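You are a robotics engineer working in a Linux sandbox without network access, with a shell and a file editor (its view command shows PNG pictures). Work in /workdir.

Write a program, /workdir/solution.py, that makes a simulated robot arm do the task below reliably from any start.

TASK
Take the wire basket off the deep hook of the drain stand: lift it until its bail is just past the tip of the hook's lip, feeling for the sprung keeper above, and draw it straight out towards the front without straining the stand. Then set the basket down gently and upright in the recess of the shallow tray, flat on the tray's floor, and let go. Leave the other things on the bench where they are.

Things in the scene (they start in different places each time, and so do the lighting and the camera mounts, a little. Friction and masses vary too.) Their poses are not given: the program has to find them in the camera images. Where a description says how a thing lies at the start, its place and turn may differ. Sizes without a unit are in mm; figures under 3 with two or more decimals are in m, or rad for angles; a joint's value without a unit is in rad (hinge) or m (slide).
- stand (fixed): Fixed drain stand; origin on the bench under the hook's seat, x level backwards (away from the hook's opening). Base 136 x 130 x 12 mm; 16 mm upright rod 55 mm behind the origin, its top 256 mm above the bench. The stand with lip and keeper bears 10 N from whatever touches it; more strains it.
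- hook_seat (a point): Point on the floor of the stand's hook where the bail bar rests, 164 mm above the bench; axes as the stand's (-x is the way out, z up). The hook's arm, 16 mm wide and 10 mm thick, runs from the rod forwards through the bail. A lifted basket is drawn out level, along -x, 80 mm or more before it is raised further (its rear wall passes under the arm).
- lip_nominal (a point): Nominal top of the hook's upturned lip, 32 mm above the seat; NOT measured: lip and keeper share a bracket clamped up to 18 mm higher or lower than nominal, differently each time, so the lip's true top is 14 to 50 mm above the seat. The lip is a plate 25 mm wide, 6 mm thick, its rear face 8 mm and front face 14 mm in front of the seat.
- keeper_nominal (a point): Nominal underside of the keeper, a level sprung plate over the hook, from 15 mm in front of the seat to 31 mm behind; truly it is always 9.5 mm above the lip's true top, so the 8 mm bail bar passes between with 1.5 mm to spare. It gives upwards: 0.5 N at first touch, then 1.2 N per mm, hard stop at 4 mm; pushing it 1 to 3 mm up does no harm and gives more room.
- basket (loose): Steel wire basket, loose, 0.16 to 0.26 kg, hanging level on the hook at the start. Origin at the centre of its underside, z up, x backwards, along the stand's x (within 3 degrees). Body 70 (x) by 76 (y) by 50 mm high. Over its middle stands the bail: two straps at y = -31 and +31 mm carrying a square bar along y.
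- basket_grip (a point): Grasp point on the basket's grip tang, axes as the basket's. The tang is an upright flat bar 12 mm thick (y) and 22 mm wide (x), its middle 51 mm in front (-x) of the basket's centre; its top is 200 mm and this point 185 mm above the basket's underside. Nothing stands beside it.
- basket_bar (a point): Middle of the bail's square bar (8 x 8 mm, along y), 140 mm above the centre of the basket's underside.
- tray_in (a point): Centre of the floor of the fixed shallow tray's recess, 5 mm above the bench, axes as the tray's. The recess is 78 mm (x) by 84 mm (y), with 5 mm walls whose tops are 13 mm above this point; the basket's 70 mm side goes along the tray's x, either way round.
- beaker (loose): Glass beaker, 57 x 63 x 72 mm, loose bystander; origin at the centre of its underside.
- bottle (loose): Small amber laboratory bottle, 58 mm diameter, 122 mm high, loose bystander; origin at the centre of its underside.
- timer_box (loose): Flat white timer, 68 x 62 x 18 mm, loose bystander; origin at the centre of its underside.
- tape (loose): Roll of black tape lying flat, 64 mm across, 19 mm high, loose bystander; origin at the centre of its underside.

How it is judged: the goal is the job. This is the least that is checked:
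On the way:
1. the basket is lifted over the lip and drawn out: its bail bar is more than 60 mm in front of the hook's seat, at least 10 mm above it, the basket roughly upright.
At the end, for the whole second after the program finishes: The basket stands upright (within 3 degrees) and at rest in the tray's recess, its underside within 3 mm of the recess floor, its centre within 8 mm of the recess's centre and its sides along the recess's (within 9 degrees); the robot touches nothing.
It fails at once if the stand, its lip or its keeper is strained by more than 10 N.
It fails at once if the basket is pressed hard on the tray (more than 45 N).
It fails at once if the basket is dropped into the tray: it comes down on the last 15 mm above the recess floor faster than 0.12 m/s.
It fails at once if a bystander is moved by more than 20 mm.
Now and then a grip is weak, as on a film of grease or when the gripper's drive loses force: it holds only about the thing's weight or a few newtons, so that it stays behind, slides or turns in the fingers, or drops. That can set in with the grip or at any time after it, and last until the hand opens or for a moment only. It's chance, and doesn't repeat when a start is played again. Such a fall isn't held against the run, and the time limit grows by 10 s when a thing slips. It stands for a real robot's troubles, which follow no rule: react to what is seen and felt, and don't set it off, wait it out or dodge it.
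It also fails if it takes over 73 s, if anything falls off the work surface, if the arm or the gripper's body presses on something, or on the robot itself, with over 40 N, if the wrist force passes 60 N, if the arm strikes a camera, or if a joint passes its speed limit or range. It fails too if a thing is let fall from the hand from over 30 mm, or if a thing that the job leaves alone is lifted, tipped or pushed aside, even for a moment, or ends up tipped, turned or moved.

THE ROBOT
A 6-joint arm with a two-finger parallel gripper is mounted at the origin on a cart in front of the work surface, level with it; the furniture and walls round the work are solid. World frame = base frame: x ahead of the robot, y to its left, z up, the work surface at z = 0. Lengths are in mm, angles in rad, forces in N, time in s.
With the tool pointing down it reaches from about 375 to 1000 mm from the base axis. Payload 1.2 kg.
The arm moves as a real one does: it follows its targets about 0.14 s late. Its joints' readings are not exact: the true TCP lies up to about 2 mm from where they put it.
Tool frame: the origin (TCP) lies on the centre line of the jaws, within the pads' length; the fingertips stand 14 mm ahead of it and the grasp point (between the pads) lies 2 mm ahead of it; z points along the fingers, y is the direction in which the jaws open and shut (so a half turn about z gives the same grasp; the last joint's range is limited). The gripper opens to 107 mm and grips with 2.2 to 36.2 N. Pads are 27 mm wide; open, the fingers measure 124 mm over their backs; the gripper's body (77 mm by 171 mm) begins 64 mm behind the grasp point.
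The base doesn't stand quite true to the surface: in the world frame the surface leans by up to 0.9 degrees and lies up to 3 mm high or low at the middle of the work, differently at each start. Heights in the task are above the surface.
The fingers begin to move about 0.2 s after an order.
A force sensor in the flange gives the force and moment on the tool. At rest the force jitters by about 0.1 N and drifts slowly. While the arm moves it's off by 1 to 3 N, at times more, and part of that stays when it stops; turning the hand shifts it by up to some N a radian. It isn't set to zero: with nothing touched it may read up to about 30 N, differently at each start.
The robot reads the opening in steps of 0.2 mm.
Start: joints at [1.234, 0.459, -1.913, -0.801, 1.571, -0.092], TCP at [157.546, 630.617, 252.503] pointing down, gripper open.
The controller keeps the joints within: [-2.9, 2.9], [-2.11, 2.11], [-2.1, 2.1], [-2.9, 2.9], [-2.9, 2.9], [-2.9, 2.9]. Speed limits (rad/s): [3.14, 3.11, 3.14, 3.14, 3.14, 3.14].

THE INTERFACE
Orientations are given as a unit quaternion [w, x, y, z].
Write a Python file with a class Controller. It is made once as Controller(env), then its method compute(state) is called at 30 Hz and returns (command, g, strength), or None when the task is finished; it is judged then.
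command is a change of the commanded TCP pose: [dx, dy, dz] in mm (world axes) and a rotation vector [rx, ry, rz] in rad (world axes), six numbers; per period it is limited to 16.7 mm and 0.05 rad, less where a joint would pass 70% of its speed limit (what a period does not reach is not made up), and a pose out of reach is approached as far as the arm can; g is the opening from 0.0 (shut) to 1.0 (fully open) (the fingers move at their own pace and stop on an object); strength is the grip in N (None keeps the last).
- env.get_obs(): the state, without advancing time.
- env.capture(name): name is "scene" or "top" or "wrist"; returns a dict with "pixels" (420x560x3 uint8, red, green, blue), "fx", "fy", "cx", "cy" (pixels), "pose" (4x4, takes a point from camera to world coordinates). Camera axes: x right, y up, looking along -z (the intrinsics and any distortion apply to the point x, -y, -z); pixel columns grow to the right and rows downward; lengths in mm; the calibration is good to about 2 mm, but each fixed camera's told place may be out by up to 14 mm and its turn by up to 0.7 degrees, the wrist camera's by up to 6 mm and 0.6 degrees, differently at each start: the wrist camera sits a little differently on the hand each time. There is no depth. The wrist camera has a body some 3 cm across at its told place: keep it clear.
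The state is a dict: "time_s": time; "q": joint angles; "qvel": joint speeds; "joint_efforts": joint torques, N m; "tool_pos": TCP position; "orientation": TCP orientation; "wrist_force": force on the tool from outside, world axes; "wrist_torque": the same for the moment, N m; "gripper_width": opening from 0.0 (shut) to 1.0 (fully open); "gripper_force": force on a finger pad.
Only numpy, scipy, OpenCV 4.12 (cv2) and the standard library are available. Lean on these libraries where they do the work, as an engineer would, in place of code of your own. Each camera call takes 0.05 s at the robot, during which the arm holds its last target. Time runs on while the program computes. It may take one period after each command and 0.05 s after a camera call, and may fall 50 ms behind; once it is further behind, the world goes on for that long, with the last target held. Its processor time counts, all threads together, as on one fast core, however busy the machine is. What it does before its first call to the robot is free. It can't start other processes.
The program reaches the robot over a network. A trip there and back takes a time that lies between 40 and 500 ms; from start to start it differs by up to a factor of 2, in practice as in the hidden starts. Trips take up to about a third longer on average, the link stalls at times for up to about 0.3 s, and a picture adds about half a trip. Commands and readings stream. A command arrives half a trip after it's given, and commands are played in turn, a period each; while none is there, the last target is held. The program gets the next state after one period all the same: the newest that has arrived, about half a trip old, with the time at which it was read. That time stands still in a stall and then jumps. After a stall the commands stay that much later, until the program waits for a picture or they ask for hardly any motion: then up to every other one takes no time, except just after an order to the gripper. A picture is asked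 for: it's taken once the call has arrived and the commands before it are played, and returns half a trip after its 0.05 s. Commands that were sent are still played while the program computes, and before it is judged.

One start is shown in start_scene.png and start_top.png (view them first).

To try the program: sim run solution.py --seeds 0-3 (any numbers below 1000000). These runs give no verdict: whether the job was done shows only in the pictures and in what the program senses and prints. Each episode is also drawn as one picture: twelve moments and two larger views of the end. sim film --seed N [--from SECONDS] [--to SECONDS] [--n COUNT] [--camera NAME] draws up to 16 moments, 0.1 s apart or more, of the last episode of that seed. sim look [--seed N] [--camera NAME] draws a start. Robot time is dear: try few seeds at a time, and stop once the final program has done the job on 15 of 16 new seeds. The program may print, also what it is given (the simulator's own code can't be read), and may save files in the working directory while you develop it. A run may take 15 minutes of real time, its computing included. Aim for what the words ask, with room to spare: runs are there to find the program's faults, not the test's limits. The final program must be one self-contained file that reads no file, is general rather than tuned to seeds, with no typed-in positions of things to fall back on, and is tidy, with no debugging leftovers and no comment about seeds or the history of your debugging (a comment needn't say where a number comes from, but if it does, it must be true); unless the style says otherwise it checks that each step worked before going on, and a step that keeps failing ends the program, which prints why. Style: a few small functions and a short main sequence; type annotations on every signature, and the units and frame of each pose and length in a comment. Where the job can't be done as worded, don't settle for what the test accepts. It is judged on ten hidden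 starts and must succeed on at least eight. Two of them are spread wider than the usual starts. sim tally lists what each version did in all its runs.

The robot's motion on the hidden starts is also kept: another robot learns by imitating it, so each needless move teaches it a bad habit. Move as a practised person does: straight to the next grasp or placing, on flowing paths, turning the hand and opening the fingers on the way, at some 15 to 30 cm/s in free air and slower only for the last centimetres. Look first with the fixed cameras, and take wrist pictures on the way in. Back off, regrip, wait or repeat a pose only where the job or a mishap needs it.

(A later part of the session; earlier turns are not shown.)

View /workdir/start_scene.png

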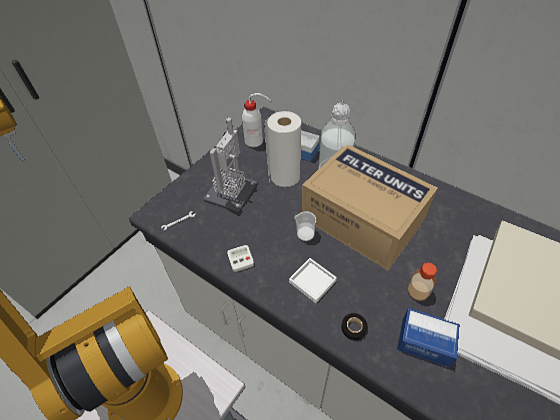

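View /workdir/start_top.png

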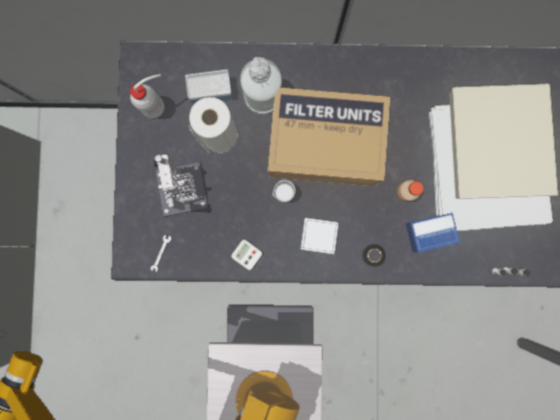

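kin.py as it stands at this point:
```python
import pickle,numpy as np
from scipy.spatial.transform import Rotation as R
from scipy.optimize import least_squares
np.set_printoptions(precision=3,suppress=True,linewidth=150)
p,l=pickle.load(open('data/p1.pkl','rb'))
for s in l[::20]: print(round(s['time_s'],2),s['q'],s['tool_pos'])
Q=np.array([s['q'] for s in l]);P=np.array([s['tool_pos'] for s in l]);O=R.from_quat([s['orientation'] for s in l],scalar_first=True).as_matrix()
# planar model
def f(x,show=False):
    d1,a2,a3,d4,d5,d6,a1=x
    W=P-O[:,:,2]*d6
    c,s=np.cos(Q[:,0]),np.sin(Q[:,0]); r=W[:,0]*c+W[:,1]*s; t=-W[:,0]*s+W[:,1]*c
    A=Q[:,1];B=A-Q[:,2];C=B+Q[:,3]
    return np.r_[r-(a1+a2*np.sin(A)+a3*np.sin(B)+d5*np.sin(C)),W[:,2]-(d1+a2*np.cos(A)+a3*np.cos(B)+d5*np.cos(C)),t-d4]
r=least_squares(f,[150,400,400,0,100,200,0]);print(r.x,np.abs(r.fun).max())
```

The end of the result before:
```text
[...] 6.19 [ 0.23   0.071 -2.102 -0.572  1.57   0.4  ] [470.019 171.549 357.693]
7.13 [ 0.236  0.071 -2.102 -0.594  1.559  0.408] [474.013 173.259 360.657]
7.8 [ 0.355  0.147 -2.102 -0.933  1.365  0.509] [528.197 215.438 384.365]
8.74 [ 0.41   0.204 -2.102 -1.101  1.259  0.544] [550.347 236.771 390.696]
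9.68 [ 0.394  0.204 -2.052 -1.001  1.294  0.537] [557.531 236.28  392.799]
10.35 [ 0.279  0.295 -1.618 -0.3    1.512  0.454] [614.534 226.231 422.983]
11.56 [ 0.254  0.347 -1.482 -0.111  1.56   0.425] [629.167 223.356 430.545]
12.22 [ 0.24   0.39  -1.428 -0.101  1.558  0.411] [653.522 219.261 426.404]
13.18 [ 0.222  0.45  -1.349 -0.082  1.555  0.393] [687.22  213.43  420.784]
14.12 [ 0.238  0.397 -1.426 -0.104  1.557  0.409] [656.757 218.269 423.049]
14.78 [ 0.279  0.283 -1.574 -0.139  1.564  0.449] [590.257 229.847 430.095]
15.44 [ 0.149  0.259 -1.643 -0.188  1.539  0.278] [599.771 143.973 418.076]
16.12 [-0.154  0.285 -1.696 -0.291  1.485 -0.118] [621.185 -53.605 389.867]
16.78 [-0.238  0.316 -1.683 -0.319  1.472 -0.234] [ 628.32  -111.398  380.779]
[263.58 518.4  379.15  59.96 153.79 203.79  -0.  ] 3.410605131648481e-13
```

```bash
cd /workdir; mkdir -p looks; for s in $(seq 0 39); do f=$(sim look --seed $s --camera top | awk '{print $2}'); mv $f looks/top_$s.png; done; python3 -c "
import cv2,numpy as np
im=[cv2.imread(f'looks/top_{i}.png')[60:300,100:450] for i in range(40)]
cv2.imwrite('a.png',np.vstack([np.hstack(im[i:i+5]) for i in range(0,40,5)]))
"
```

View /workdir/a.png

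View /workdir/pics/film_2_0.png

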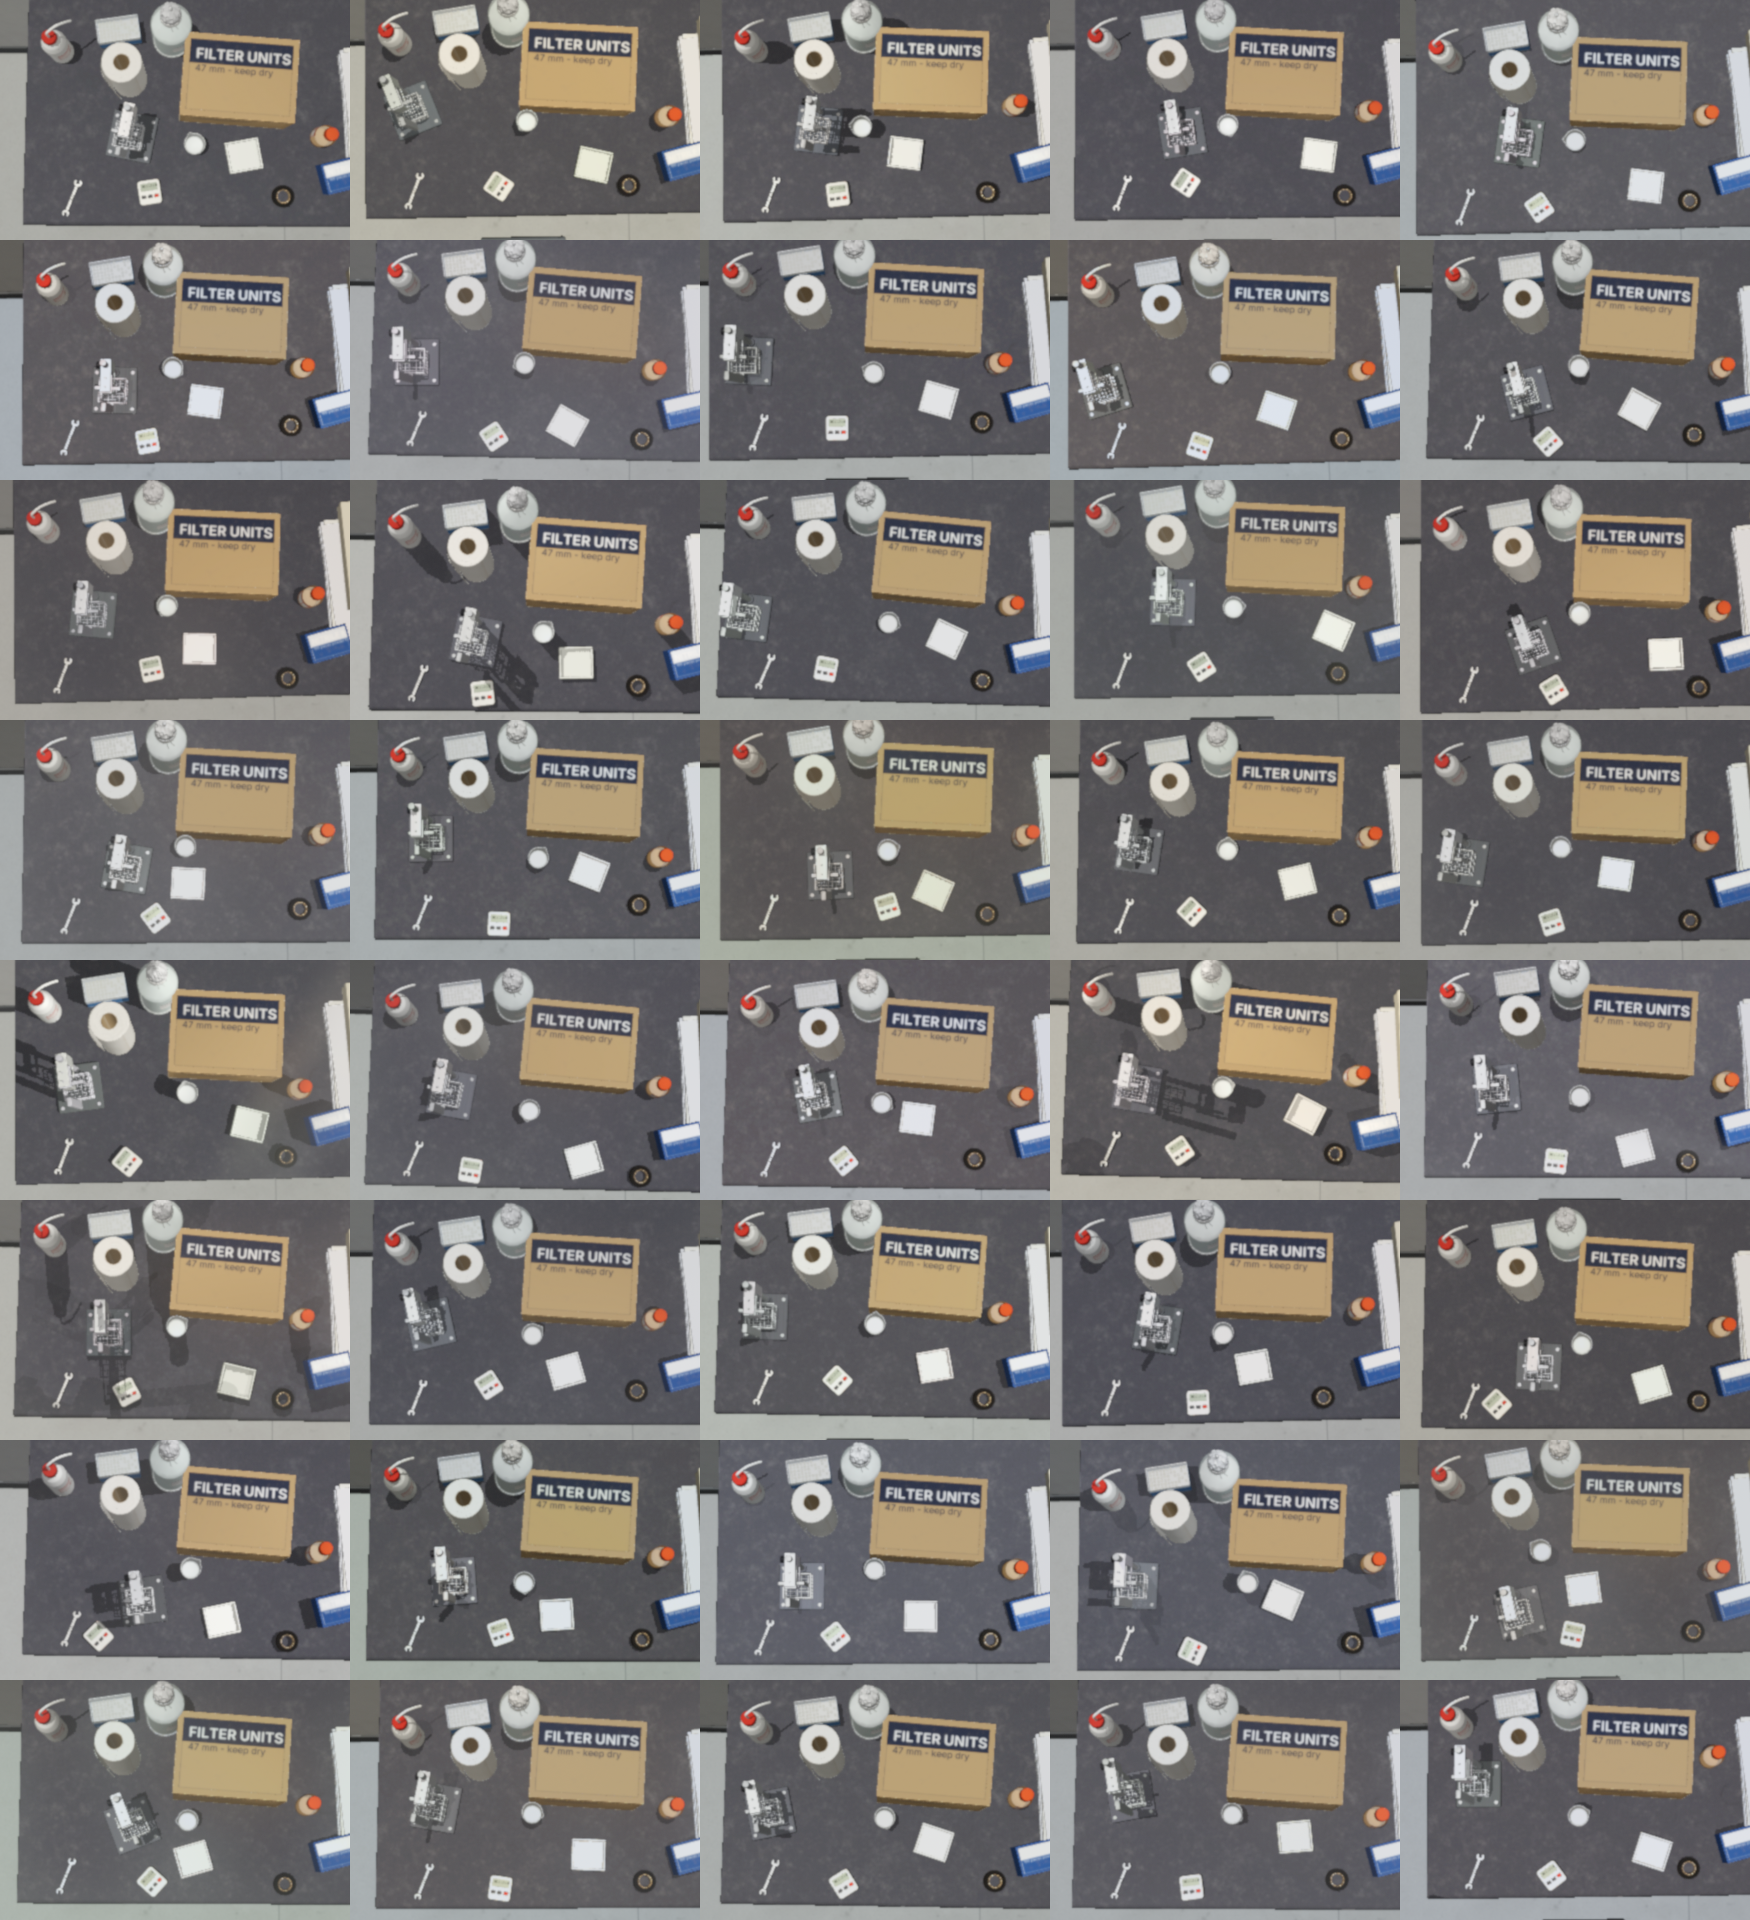

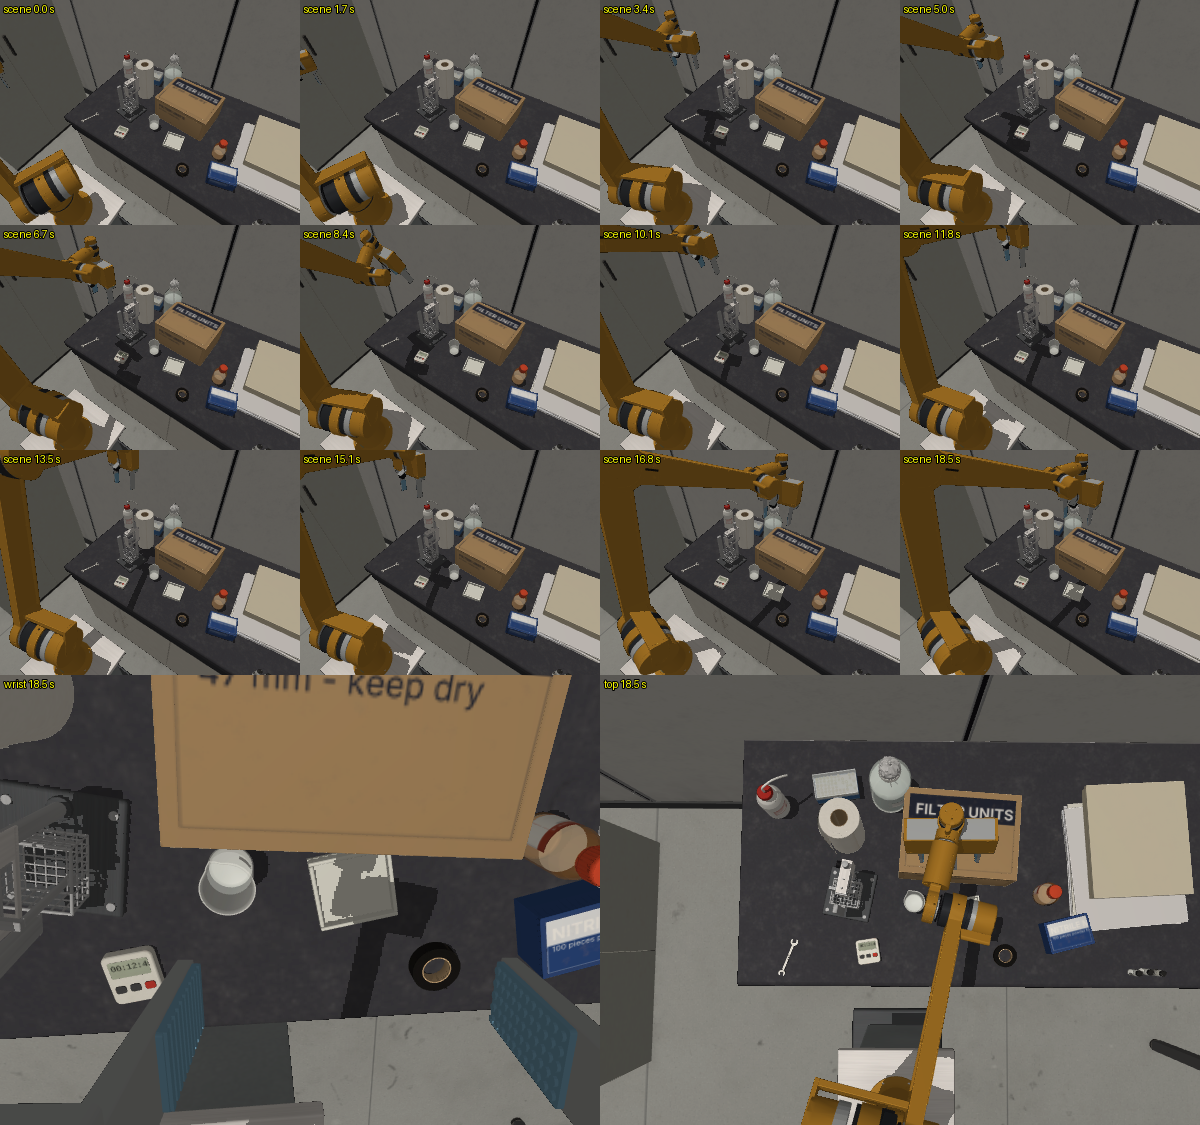

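```bash
cd /workdir; cat >> kin.py <<'E'
C=Q[:,1]-Q[:,2]+Q[:,3]
L=(R.from_euler('z',Q[:,0])*R.from_euler('y',C)).as_matrix()
M=np.einsum('nji,njk->nik',L,O)
for i in (0,200,230,400): print(Q[i]);print(M[i])
for s5 in (1,-1):
  for s6 in (1,-1):
    K=(R.from_euler('z',s5*(Q[:,4]-np.pi/2))*R.from_euler('x',s6*Q[:,5])).inv()*R.from_matrix(M)
    print(s5,s6,K.as_matrix().std(0).max(),K.as_matrix()[0])
E
python3 kin.py | tail -32
```

```text
15.44 [ 0.149  0.259 -1.643 -0.188  1.539  0.278] [599.771 143.973 418.076]
16.12 [-0.154  0.285 -1.696 -0.291  1.485 -0.118] [621.185 -53.605 389.867]
16.78 [-0.238  0.316 -1.683 -0.319  1.472 -0.234] [ 628.32  -111.398  380.779]
[263.58 518.4  379.15  59.96 153.79 203.79  -0.  ] 3.410605131648481e-13
[ 1.234  0.459 -1.913 -0.8    1.571 -0.092]
[[-0.     0.     1.   ]
 [ 0.092 -0.996  0.   ]
 [ 0.996  0.092  0.   ]]
[ 0.41   0.204 -2.102 -1.101  1.259  0.544]
[[-0.159 -0.262  0.952]
 [-0.492 -0.815 -0.307]
 [ 0.856 -0.517 -0.   ]]
[ 0.335  0.223 -1.861 -0.667  1.406  0.503]
[[-0.079 -0.144  0.986]
 [-0.476 -0.864 -0.164]
 [ 0.876 -0.482  0.   ]]
[-0.238  0.316 -1.683 -0.319  1.472 -0.234]
[[ 0.023 -0.096  0.995]
 [ 0.23  -0.968 -0.098]
 [ 0.973  0.231  0.   ]]
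1 1 2.5387318100875336e-16 [[-0. -0.  1.]
 [ 0. -1. -0.]
 [ 1.  0.  0.]]
1 -1 0.39443249039104844 [[-0.    -0.     1.   ]
 [ 0.184 -0.983 -0.   ]
 [ 0.983  0.184  0.   ]]
-1 1 0.15217309399172635 [[-0.  0.  1.]
 [-0. -1.  0.]
 [ 1.  0.  0.]]
-1 -1 0.38503172638656524 [[-0.     0.     1.   ]
 [ 0.184 -0.983  0.   ]
 [ 0.983  0.184 -0.   ]]
```

```bash
cd /workdir; cat > probe2.py <<'E'
import numpy as np, pickle, os
from scipy.spatial.transform import Rotation as R
D4,D6=59.96,203.79
K=R.from_matrix([[0,0,1],[0,-1,0],[1,0,0]])
def hand(yaw,t): return R.from_euler('ZY',[yaw,np.pi-t])
def wrist_of(p,r):
    z=r.as_matrix()[:,2]; w=p-D6*z; q1=np.arctan2(w[1],w[0])-np.arcsin(D4/np.hypot(*w[:2]))
    C,a,q6=(R.from_euler('z',-q1)*r*K.inv()).as_euler('YZX')
    q5=a+np.pi/2
    return np.array([(C+np.pi)%(2*np.pi),-q5,(q6+2*np.pi)%(2*np.pi)-np.pi])
def rot_of(p,w):
    q1=np.arctan2(p[1],p[0])-np.arcsin((D4-D6*np.cos(w[1]))/np.hypot(*p[:2]))
    return R.from_euler('z',q1)*R.from_euler('YZX',[w[0],w[1]-np.pi/2,w[2]])*K
def ray(c,u,v,z):
    d=c['pose'][:3,:3]@np.array([(u-c['cx'])/c['fx'],-(v-c['cy'])/c['fy'],-1]);o=c['pose'][:3,3]
    return o+d*(z-o[2])/d[2]
class Controller:
    def __init__(s, env):
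        s.env=env; s.st=env.get_obs(); s.p=s.st['tool_pos'].copy(); q=s.st['orientation']; s.r=R.from_quat(q,scalar_first=True)
        s.log=[]; s.pics=[]; s.gen=s.main(); s.g=1.0
    def step(s,p,r):
        c=np.r_[p-s.p,(r*s.r.inv()).as_rotvec()]; s.p=np.array(p,float); s.r=r
        if np.linalg.norm(c[3:])>.05: print('fast',c)
        return c,s.g,None
    def move(s,p,r,T):
        p0,r0=s.p.copy(),s.r; rv=(r*r0.inv()).as_rotvec(); n=int(T*30)
        for i in range(1,n+1):
            t=i/n; a=t**3*(10-15*t+6*t*t)
            yield s.step(p0+(p-p0)*a,R.from_rotvec(rv*a)*r0)
    def flip(s,p,r,T):
        q=s.st['q']; w0=np.array([q[1]-q[2]+q[3],q[4],q[5]]); w1=wrist_of(p,r); print(w0,w1,(rot_of(p,w1)*r.inv()).magnitude()); p0=s.p.copy()
        n=int(T*30); v=np.minimum(1,np.minimum(np.arange(n)+.5,n-np.arange(n)-.5)/18); v=v*v*(3-2*v); A=np.cumsum(v)/v.sum()
        m=(p0+p)/2; m[:2]*=1.2; m[2]=p[2]+70
        for a in A:
            pp=(1-a)**2*p0+2*a*(1-a)*m+a*a*p
            yield s.step(pp,rot_of(pp,w0+(w1-w0)*a))
    def wait(s,n):
        for i in range(n): yield np.zeros(6),s.g,None
    def snap(s,n='wrist'):
        c=s.env.capture(n); c['st']=s.env.get_obs(); c['name']=n; s.pics.append(c); return c
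    def main(s):
        top=s.snap('top'); s.snap('scene'); s.snap()
        o=ray(top,232,195,12); t=ray(top,343,215,10); print(o,t)
        yaw=-0.17; ex=np.array([np.cos(yaw),np.sin(yaw),0]); ey=np.array([-ex[1],ex[0],0]); o[2]=0; t[2]=0
        yield from s.flip(o-130*ex+60*ey+[0,0,330],hand(yaw,.35),4.0)
        s.snap(); yield from s.wait(20); s.snap()
        print('err',s.st['tool_pos']-s.p,(R.from_quat(s.st['orientation'],scalar_first=True)*s.r.inv()).as_rotvec(),s.st['q'])
        if s.st['q'][4]<0:
          s.p=s.st['tool_pos'].copy(); s.r=R.from_quat(s.st['orientation'],scalar_first=True)
          for d,r,T in [((-130,-60,290),hand(yaw,.35),1.),((-90,0,270),hand(yaw,.35),1.),((-150,0,230),hand(yaw,.7),1.3)]:
            yield from s.move(o+ex*d[0]+ey*d[1]+[0,0,d[2]],r,T); yield from s.wait(8); s.snap()
          yield from s.move(t+[-51,0,250],hand(0,.35),2); yield from s.wait(8); s.snap()
          print('err',s.st['tool_pos']-s.p,(R.from_quat(s.st['orientation'],scalar_first=True)*s.r.inv()).as_rotvec(),s.st['q'])
        pickle.dump((s.pics,s.log),open('data/p2.pkl','wb'))
    def compute(s,st):
        s.st=st; s.log.append(st)
        return next(s.gen,None)
E
sim run probe2.py --seeds 0; python3 -c "
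import pickle,cv2,numpy as np
np.set_printoptions(precision=3,suppress=True,linewidth=170)
p,l=pickle.load(open('data/p2.pkl','rb'))
for s in l[:150:4]: print(round(s['time_s'],2),s['q'],s['tool_pos'],s['qvel'])
im=[p[i]['pixels'][...,::-1] for i in range(3,9)]
cv2.imwrite('a.png',np.vstack([np.hstack(im[:3]),np.hstack(im[3:])]))
"
```

View /workdir/a.png

View /workdir/pics/film_3_0.png

```text
seed 0: ran (14.77 s)
  peaks (forces smoothed over 0.04 s; joint_speed as a share of its limit): {'wrist_N': 0.6, 'joint_speed': 0.39}
  printed:
    [586.29107754 131.4575615   12.        ] [ 528.09302011 -185.26128514   10.        ]
    [ 1.57235876  1.57080415 -0.09241274] [ 4.41079944 -1.39041225  0.523131  ] 1.4502329759668354e-16
    err [-1.35348082  2.31784208  0.29566675] [-0.0051961  -0.00181005 -0.01228972] [ 0.39036838  0.51073505 -1.46446009  2.43954466 -1.37865445  0.54291412]
    err [-0.11219099  0.69749238  0.22166107] [-3.42780732e-04 -8.15174291e-04  3.44060013e-05] [-0.56026006  0.56387339 -1.60846535  2.23928024 -1.75418481 -0.53249006]
seed 0 drawn, picture: /workdir/pics/film_3_0.png
1 run
0.0 [ 1.234  0.459 -1.913 -0.8    1.571 -0.092] [157.45  630.334 251.856] [ 0.001 -0.    -0.001 -0.001 -0.001 -0.   ]
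0.86 [ 1.234  0.459 -1.913 -0.8    1.571 -0.092] [157.446 630.33  251.854] [-0.001  0.    -0.    -0.    -0.     0.   ]
1.0 [ 1.234  0.459 -1.913 -0.8    1.571 -0.092] [157.458 630.321 251.845] [-0.001 -0.     0.001  0.007 -0.01   0.   ]
1.12 [ 1.234  0.459 -1.909 -0.788  1.564 -0.091] [158.654 629.404 251.873] [ 0.003 -0.008  0.083  0.211 -0.122  0.026]
1.26 [ 1.235  0.456 -1.888 -0.736  1.534 -0.085] [163.208 626.873 254.686] [ 0.02  -0.028  0.24   0.593 -0.343  0.071]
1.4 [ 1.239  0.453 -1.84  -0.621  1.465 -0.071] [173.18  621.04  261.346] [ 0.036 -0.006  0.426  1.015 -0.619  0.127]
1.53 [ 1.245  0.455 -1.776 -0.469  1.369 -0.051] [186.943 612.624 271.385] [ 0.045  0.041  0.52   1.219 -0.798  0.164]
1.67 [ 1.251  0.465 -1.708 -0.306  1.258 -0.028] [202.493 602.222 281.598] [ 0.043  0.106  0.487  1.203 -0.855  0.176]
1.8 [ 1.256  0.481 -1.648 -0.151  1.143 -0.004] [218.178 590.669 290.788] [ 0.035  0.13   0.404  1.106 -0.868  0.177]
1.93 [ 1.26   0.499 -1.602 -0.011  1.027  0.02 ] [233.599 578.535 299.454] [ 0.023  0.129  0.296  1.004 -0.87   0.178]
2.07 [ 1.262  0.515 -1.57   0.116  0.911  0.043] [248.683 565.912 307.553] [ 0.008  0.109  0.178  0.905 -0.873  0.178]
2.2 [ 1.262  0.527 -1.554  0.231  0.795  0.067] [263.155 552.951 315.033] [-0.002  0.077  0.061  0.82  -0.869  0.179]
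2.33 [ 1.26   0.535 -1.553  0.336  0.679  0.091] [277.203 539.91  322.154] [-0.033  0.038 -0.034  0.745 -0.872  0.178]
2.47 [ 1.253  0.537 -1.565  0.432  0.563  0.115] [291.222 526.145 328.564] [-0.064 -0.002 -0.14   0.7   -0.872  0.178]
2.59 [ 1.244  0.536 -1.587  0.517  0.454  0.136] [304.029 512.684 332.871] [-0.092 -0.038 -0.21   0.667 -0.872  0.173]
2.73 [ 1.229  0.527 -1.618  0.604  0.338  0.159] [317.334 497.806 337.649] [-0.124 -0.087 -0.259  0.651 -0.873  0.166]
2.86 [ 1.21   0.513 -1.655  0.691  0.221  0.181] [330.249 482.427 342.016] [-0.163 -0.126 -0.289  0.64  -0.873  0.145]
3.0 [ 1.184  0.49  -1.701  0.767  0.098  0.187] [343.714 465.853 345.438] [-0.203 -0.212 -0.419  0.263 -0.869 -0.175]
3.13 [ 1.157  0.469 -1.73   0.869 -0.009  0.219] [354.44  449.684 349.569] [-0.223 -0.082 -0.069  1.055 -0.82   0.431]
3.27 [ 1.124  0.456 -1.745  1.001 -0.121  0.266] [366.106 434.142 350.512] [-0.28  -0.141 -0.142  0.937 -0.854  0.28 ]
3.4 [ 1.083  0.434 -1.762  1.124 -0.236  0.298] [377.399 416.611 351.904] [-0.325 -0.172 -0.104  0.925 -0.863  0.212]
3.52 [ 1.04   0.414 -1.771  1.242 -0.344  0.324] [387.678 399.653 352.924] [-0.369 -0.157 -0.036  0.965 -0.866  0.194]
3.67 [ 0.984  0.394 -1.771  1.383 -0.467  0.351] [398.696 379.538 352.735] [-0.415 -0.121  0.048  1.019 -0.868  0.19 ]
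3.8 [ 0.926  0.381 -1.758  1.521 -0.583  0.376] [408.824 360.354 352.057] [-0.459 -0.076  0.144  1.054 -0.869  0.187]
3.93 [ 0.862  0.374 -1.733  1.663 -0.699  0.401] [418.589 340.677 350.751] [-0.501 -0.015  0.223  1.073 -0.872  0.185]
4.07 [ 0.793  0.376 -1.699  1.806 -0.815  0.426] [427.865 320.36  349.389] [-0.541  0.039  0.293  1.071 -0.875  0.185]
4.2 [ 0.718  0.387 -1.656  1.947 -0.932  0.451] [436.764 299.561 347.054] [-0.58   0.122  0.344  1.049 -0.875  0.182]
4.33 [ 0.643  0.406 -1.611  2.077 -1.041  0.474] [444.768 279.607 343.845] [-0.614  0.187  0.375  1.015 -0.878  0.181]
4.47 [ 0.555  0.437 -1.557  2.215 -1.163  0.499] [453.372 256.706 339.557] [-0.612  0.239  0.367  0.907 -0.823  0.168]
4.59 [ 0.484  0.467 -1.516  2.316 -1.256  0.518] [459.888 238.372 335.546] [-0.509  0.227  0.289  0.69  -0.655  0.133]
4.73 [ 0.426  0.494 -1.484  2.392 -1.331  0.533] [464.84  223.515 331.996] [-0.302  0.146  0.162  0.386 -0.384  0.077]
5.13 [ 0.392  0.509 -1.465  2.439 -1.378  0.543] [466.595 215.496 330.805] [-0.001  0.002  0.002  0.01  -0.007  0.002]
5.27 [ 0.391  0.51  -1.465  2.439 -1.379  0.543] [466.669 215.379 330.651] [-0.005  0.004  0.     0.001 -0.002  0.001]
5.4 [ 0.391  0.51  -1.465  2.439 -1.379  0.543] [466.814 215.157 330.427] [-0.003  0.002  0.     0.002  0.     0.001]
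5.53 [ 0.391  0.511 -1.464  2.44  -1.379  0.543] [466.912 214.994 330.33 ] [-0.001  0.002 -0.001 -0.004 -0.001 -0.001]
5.67 [ 0.39   0.511 -1.464  2.44  -1.379  0.543] [466.963 214.904 330.296] [-0.001 -0.     0.    -0.    -0.    -0.   ]
6.07 [ 0.39   0.511 -1.464  2.44  -1.379  0.543] [466.982 214.864 330.269] [ 0.001  0.001 -0.001  0.     0.001 -0.001]
6.19 [ 0.39   0.511 -1.464  2.44  -1.379  0.543] [467.011 214.809 330.269] [-0.007 -0.     0.001  0.001 -0.003 -0.   ]
```

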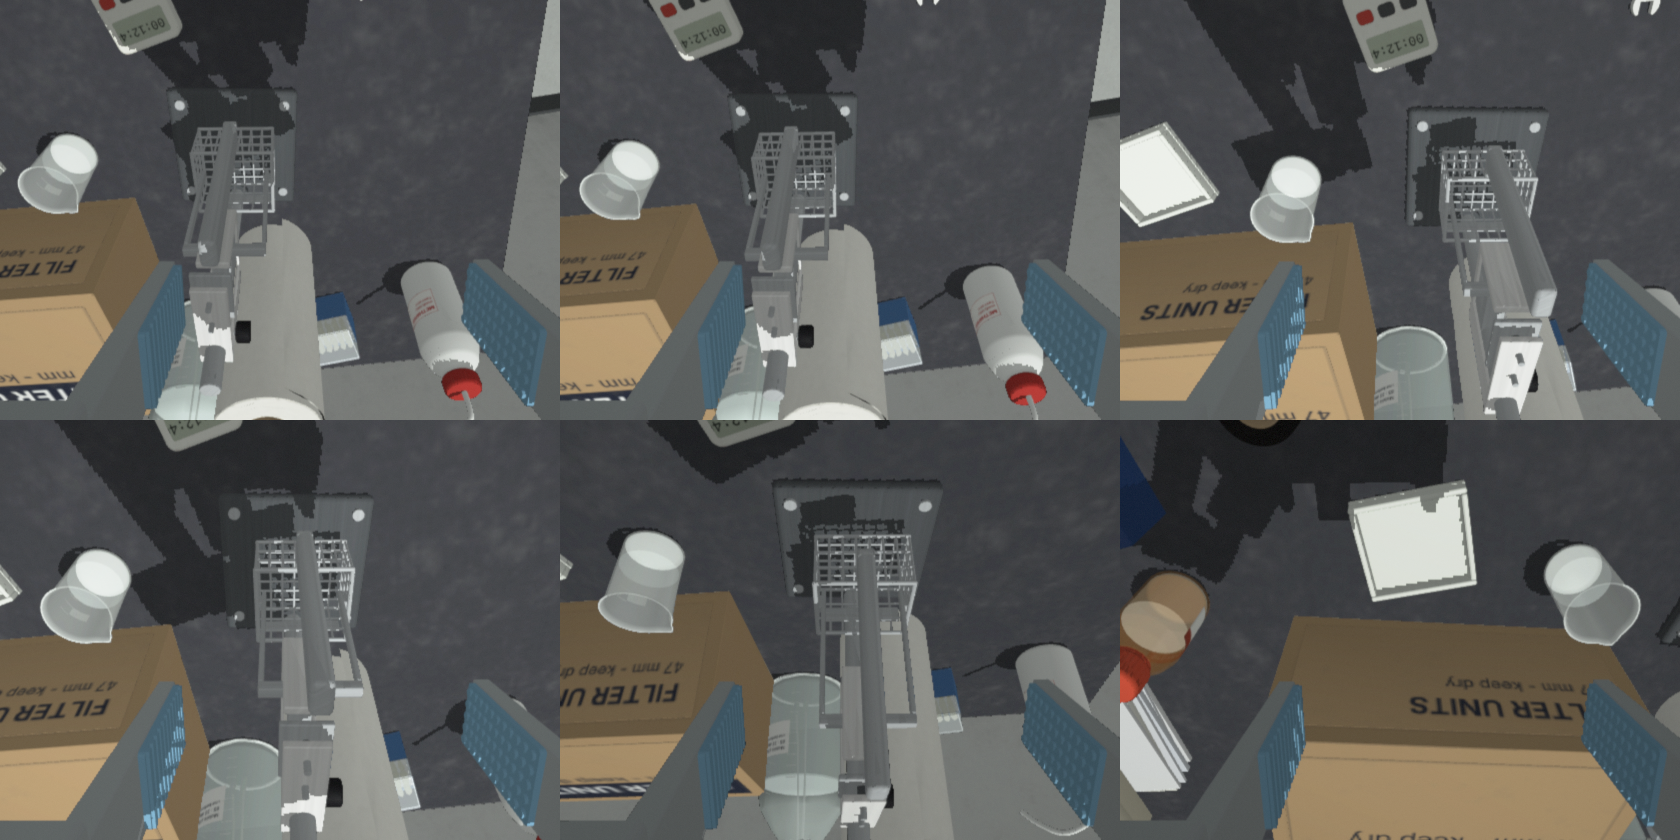

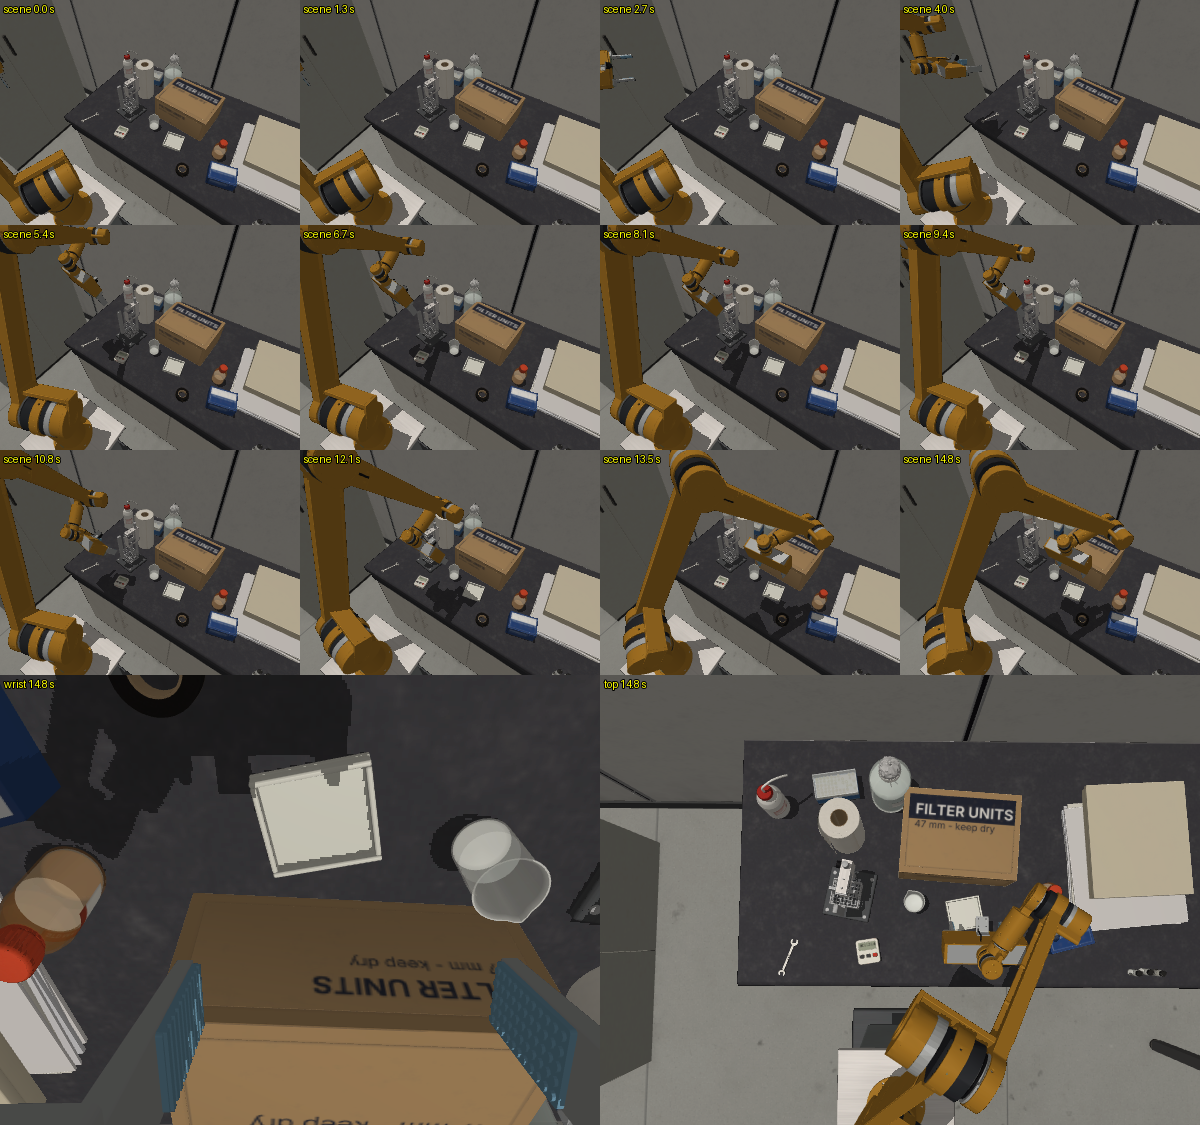

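```bash
cd /workdir; cat > crop.py <<'E'
import pickle,cv2,numpy as np
def cr(c,x,y,w,h,s,g=.75):
    a=(255*(c['pixels'][y:y+h,x:x+w,::-1]/255.)**g).astype('uint8');a=cv2.resize(a,None,fx=s,fy=s,interpolation=cv2.INTER_CUBIC)
    for u in range((x+19)//20*20,x+w,20): cv2.putText(a,str(u),(int((u-x+.5)*s),12),0,.4,(0,255,255)); cv2.line(a,(int((u-x+.5)*s),0),(int((u-x+.5)*s),20),(0,255,255))
    for v in range((y+19)//20*20,y+h,20): cv2.putText(a,str(v),(0,int((v-y+.5)*s)),0,.4,(0,255,255)); cv2.line(a,(0,int((v-y+.5)*s)),(30,int((v-y+.5)*s)),(0,255,255))
    return a
E
python3 -c "
from crop import *
p,l=pickle.load(open('data/p2.pkl','rb'))
cv2.imwrite('a.png',np.hstack([cr(p[5],275,90,180,330,4),cr(p[7],205,50,180,370,4)[:1320]]))
cv2.imwrite('b.png',np.hstack([cr(p[6],210,60,180,360,4),cr(p[4],160,60,180,360,4)]))
"
```

View /workdir/a.png

View /workdir/b.png

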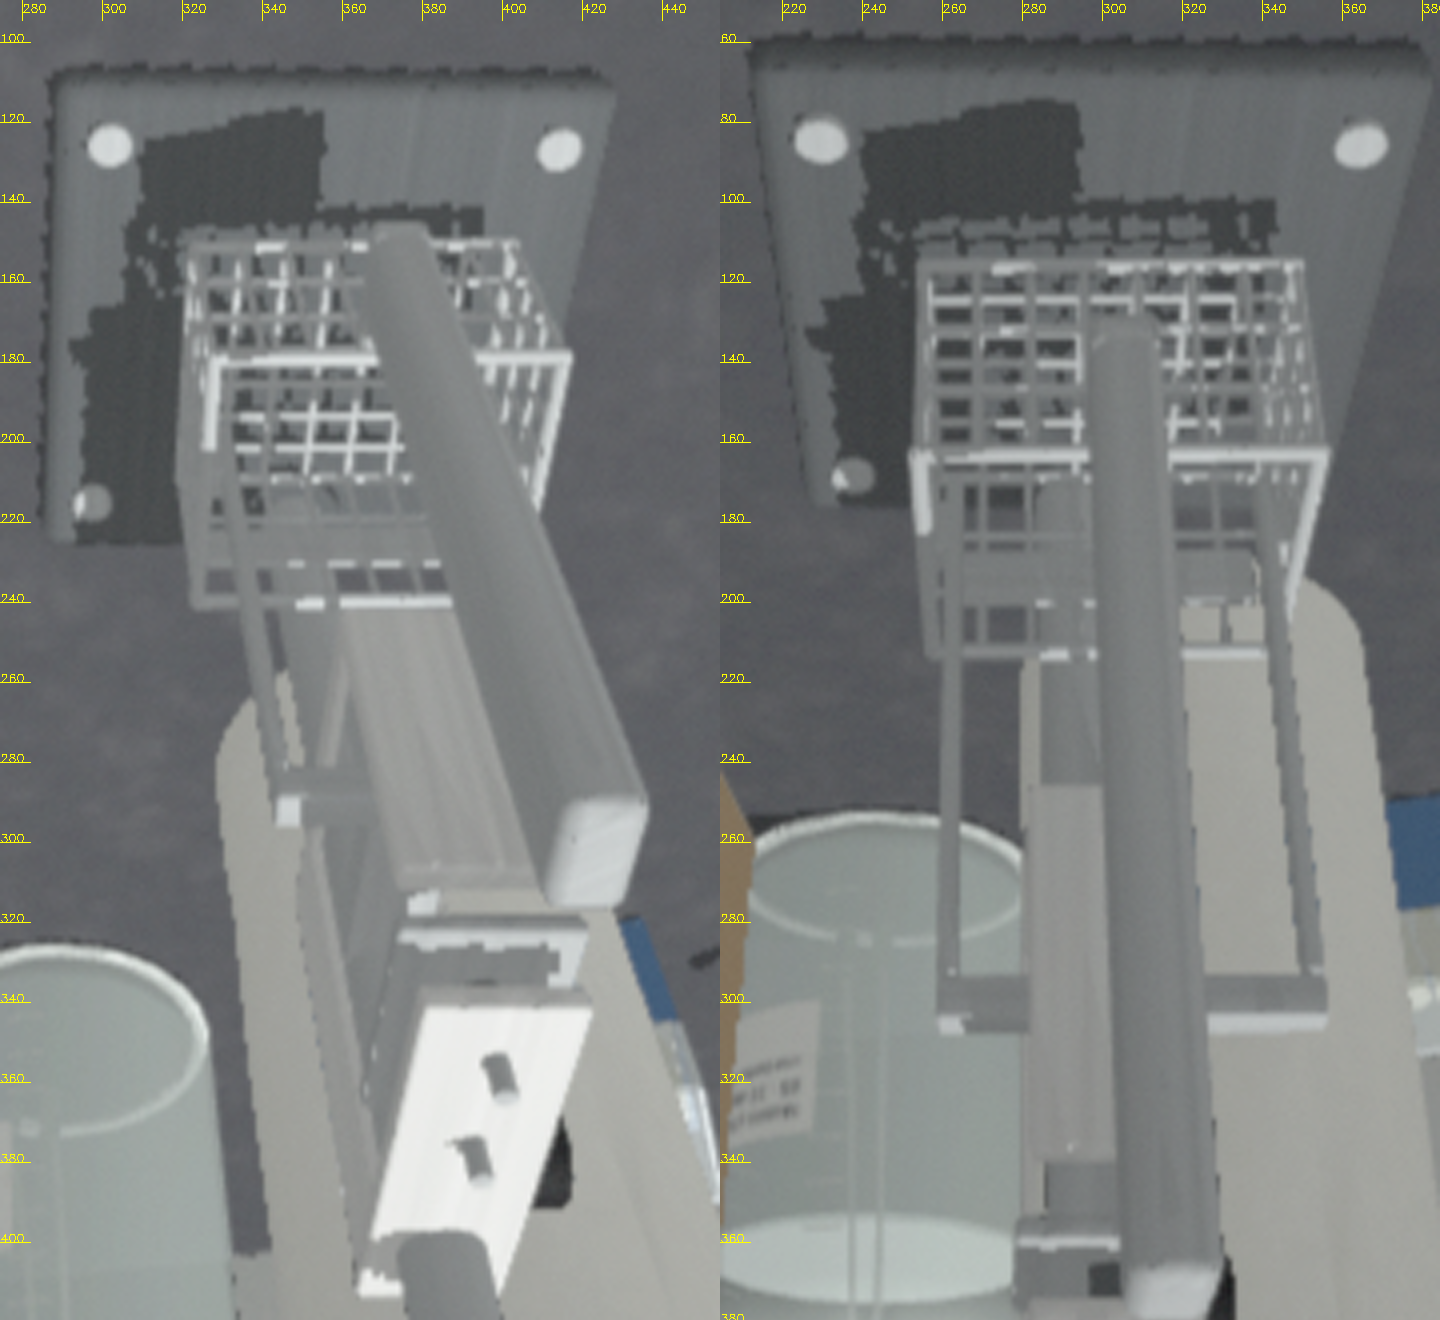

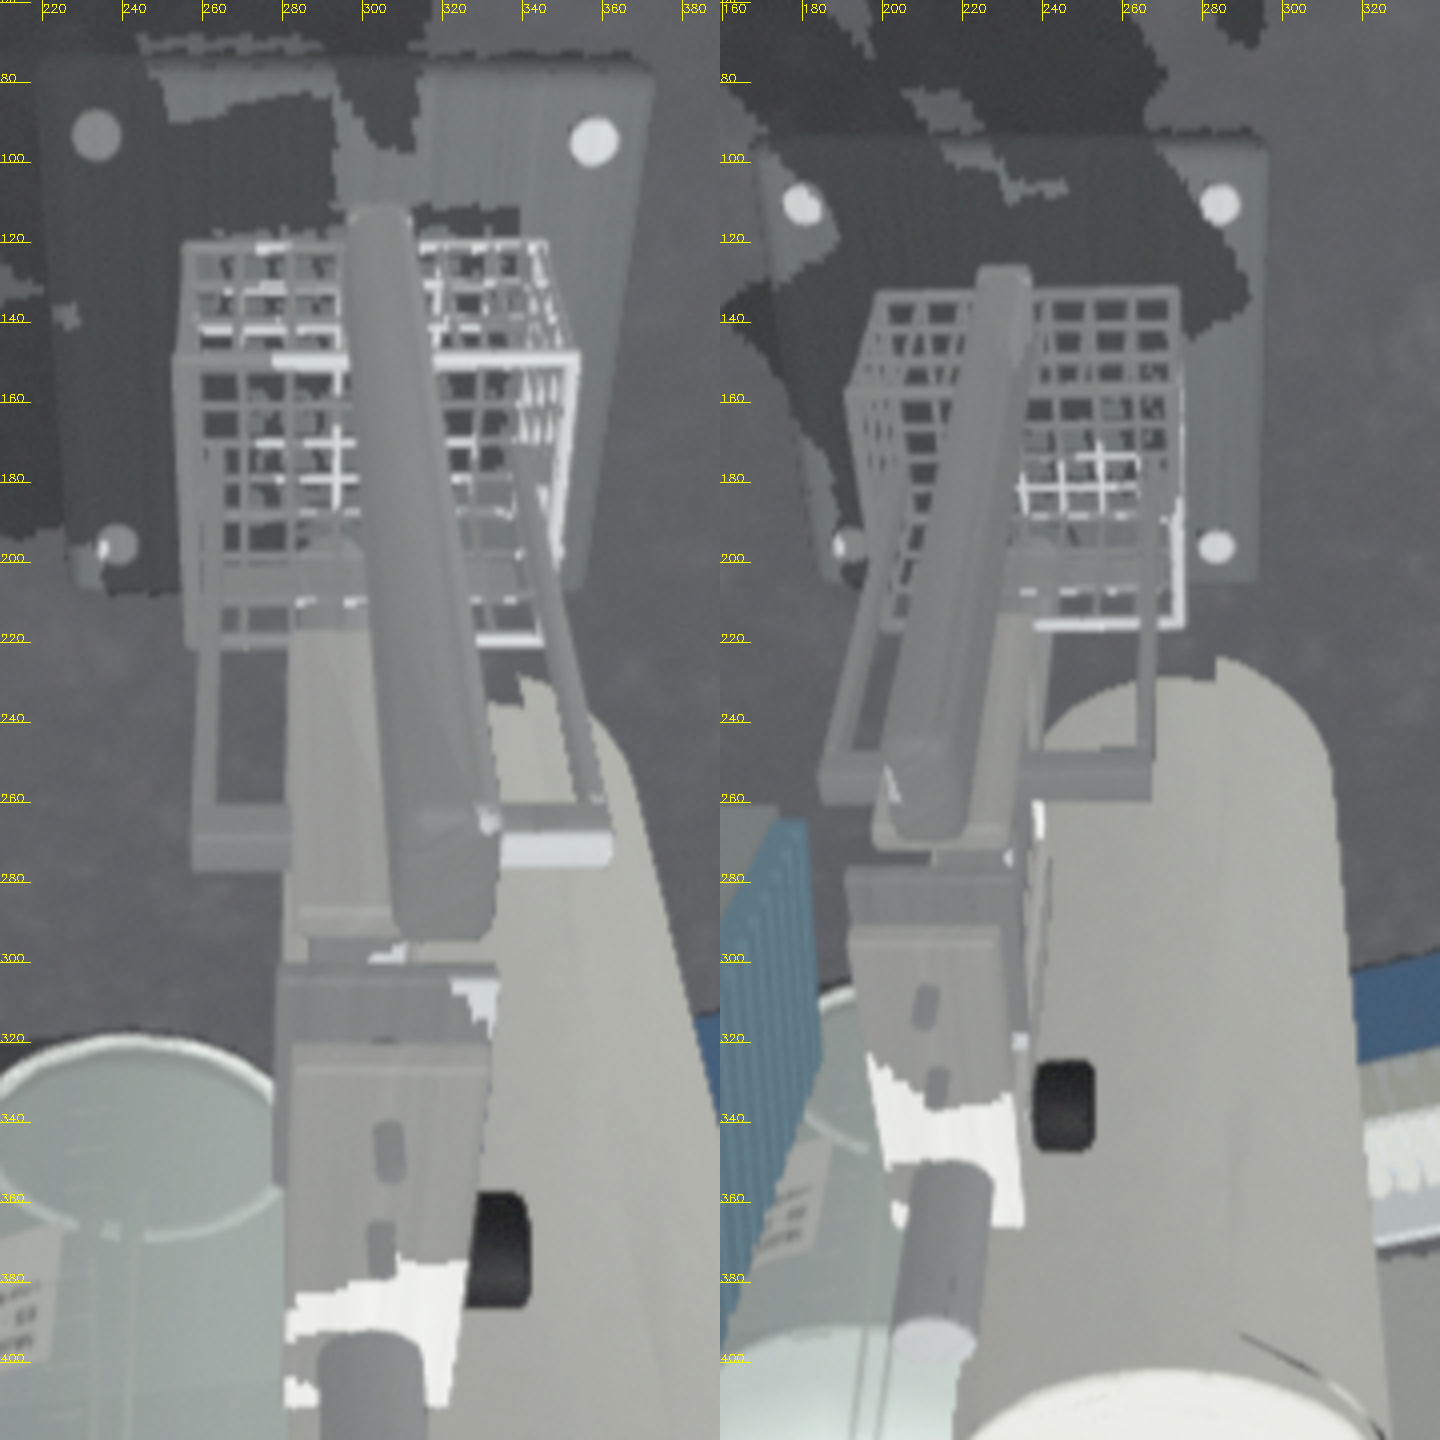

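```bash
cd /workdir; cat > ba.py <<'E'
import pickle,numpy as np
from scipy.spatial.transform import Rotation as R
from scipy.optimize import least_squares
np.set_printoptions(precision=2,suppress=True,linewidth=170)
p1,_=pickle.load(open('data/p1.pkl','rb'));p2,_=pickle.load(open('data/p2.pkl','rb'))
V=[(p2[5],275,90,dict(sFm=(110,146),sFp=(560,149),sRm=(93,503),tFm=(425,1007),tFp=(591,1008),tRm=(358,1295),kFm=(400,930),kFp=(586,930),tang=(597,853),barm=(277,826),rimp=(572,354),botp=(517,240),rimRm=(193,609),bRm=(50,543),bFp=(616,86))),
(p2[7],205,50,dict(sFm=(101,142),sFp=(641,146),sRm=(133,476),barm=(218,1033),barp=(607,1028),kFm=(296,1237),rimm=(190,452),rimp=(610,450),botm=(198,258),botp=(582,258),rimRm=(207,660),bFp=(712,72),lipb=(305,785),lipt=(305,1148))),
(p2[6],210,60,dict(sFm=(97,135),sFp=(595,141),sRm=(118,545),barm=(192,871),barp=(612,865),kFm=(277,978),kFp=(499,980),tFm=(293,1070),tFp=(490,1071),tRm=(286,1406),tRp=(447,1406),rimm=(174,355),rimp=(580,354),tang=(443,878),botm=(184,241),botp=(546,240),rimRm=(187,648),knob=(497,1250),bRp=(582,590),bFp=(654,72),lipb=(290,630),lipt=(284,912),tb=(380,205))),
(p2[4],160,60,dict(sFm=(83,205),sFp=(500,204),sRp=(497,547),sRm=(132,545),barm=(101,801),barp=(432,800),tFm=(129,943),tFp=(281,944),tRp=(304,1226),rod=(213,1338),knob=(343,1105),botm=(157,290),botp=(459,286),bRp=(574,581),tb=(284,265))),
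(p1[8],280,130,dict(sRp=(117,341),sFp=(132,697),tRp=(469,84),tFp=(503,508),tFm=(636,505),rod=(608,108),knob=(407,172),bRp=(77,294),bFp=(88,742))),
(p1[10],280,60,dict(sRp=(103,101),sFp=(91,438),sRm=(445,101),rod=(592,316),knob=(398,239),tRm=(600,194),tFm=(545,583),tang=(448,760)))]
names=sorted({k for v in V for k in v[3]})
def f(x):
    P=dict(zip(names,x[6:].reshape(-1,3)));r=[x[:3]/4*.3,x[3:6]/.007*.3]
    for c,x0,y0,L in V:
        Rc=c['pose'][:3,:3]@R.from_rotvec(x[3:6]).as_matrix();o=c['pose'][:3,3]+c['pose'][:3,:3]@x[:3]
        for k,(u,v) in L.items():
            q=(P[k]-o)@Rc; r.append([c['cx']+c['fx']*q[0]/-q[2]-(x0+u/4-.5),c['cy']+c['fy']*q[1]/q[2]-(y0+v/4-.5)])
    return np.concatenate(r)
r=least_squares(f,np.r_[np.zeros(6),np.tile([590,130,100],len(names))],x_scale='jac');print(r.x[:3],np.degrees(r.x[3:6]),r.fun.std())
P=dict(zip(names,r.x[6:].reshape(-1,3)))
ey=P['sFp']-P['sFm']+P['sRp']-P['sRm'];yaw=np.arctan2(-ey[0],ey[1]);Rz=R.from_euler('z',yaw)
o=P['rod']-Rz.apply([55,0,256]);print(o,yaw)
for k in names: print(k,Rz.inv().apply(P[k]-o))
E
python3 ba.py
```

```text
[-2.62  3.19 -0.15] [ 0.07 -0.01 -0.75] 0.6385225579842049
[570.41 131.06   3.75] -0.1934196441693744
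bFp [-62.72  66.17   8.98]
bRm [-82637.22  -4880.02 102049.21]
bRp [71.12 69.28  9.9 ]
barm [  4.13 -26.85 173.33]
barp [  3.36  38.6  173.03]
botm [-33.73 -31.81  29.81]
botp [-34.84  43.27  30.5 ]
kFm [-14.58 -14.38 211.64]
kFp [-11.91  15.73 209.55]
knob [ 56.89  20.94 205.44]
lipb [-13.49 -11.61 135.31]
lipt [-12.25 -13.05 197.66]
rimRm [ 35.64 -30.79  78.85]
rimm [-33.7  -32.27  78.25]
rimp [-34.43  43.49  78.24]
rod [ 55.   0. 256.]
sFm [-50.52 -50.25  15.9 ]
sFp [-50.33  53.98  15.77]
sRm [ 55.06 -49.93  14.09]
sRp [54.87 54.45 15.31]
tFm [-11.17 -12.33 223.64]
tFp [-11.18  13.02 223.79]
tRm [ 69.86 -11.86 223.79]
tRp [ 69.59  13.05 224.04]
tang [-50.29   4.25 227.79]
tb [-62.24   5.02  73.47]
```

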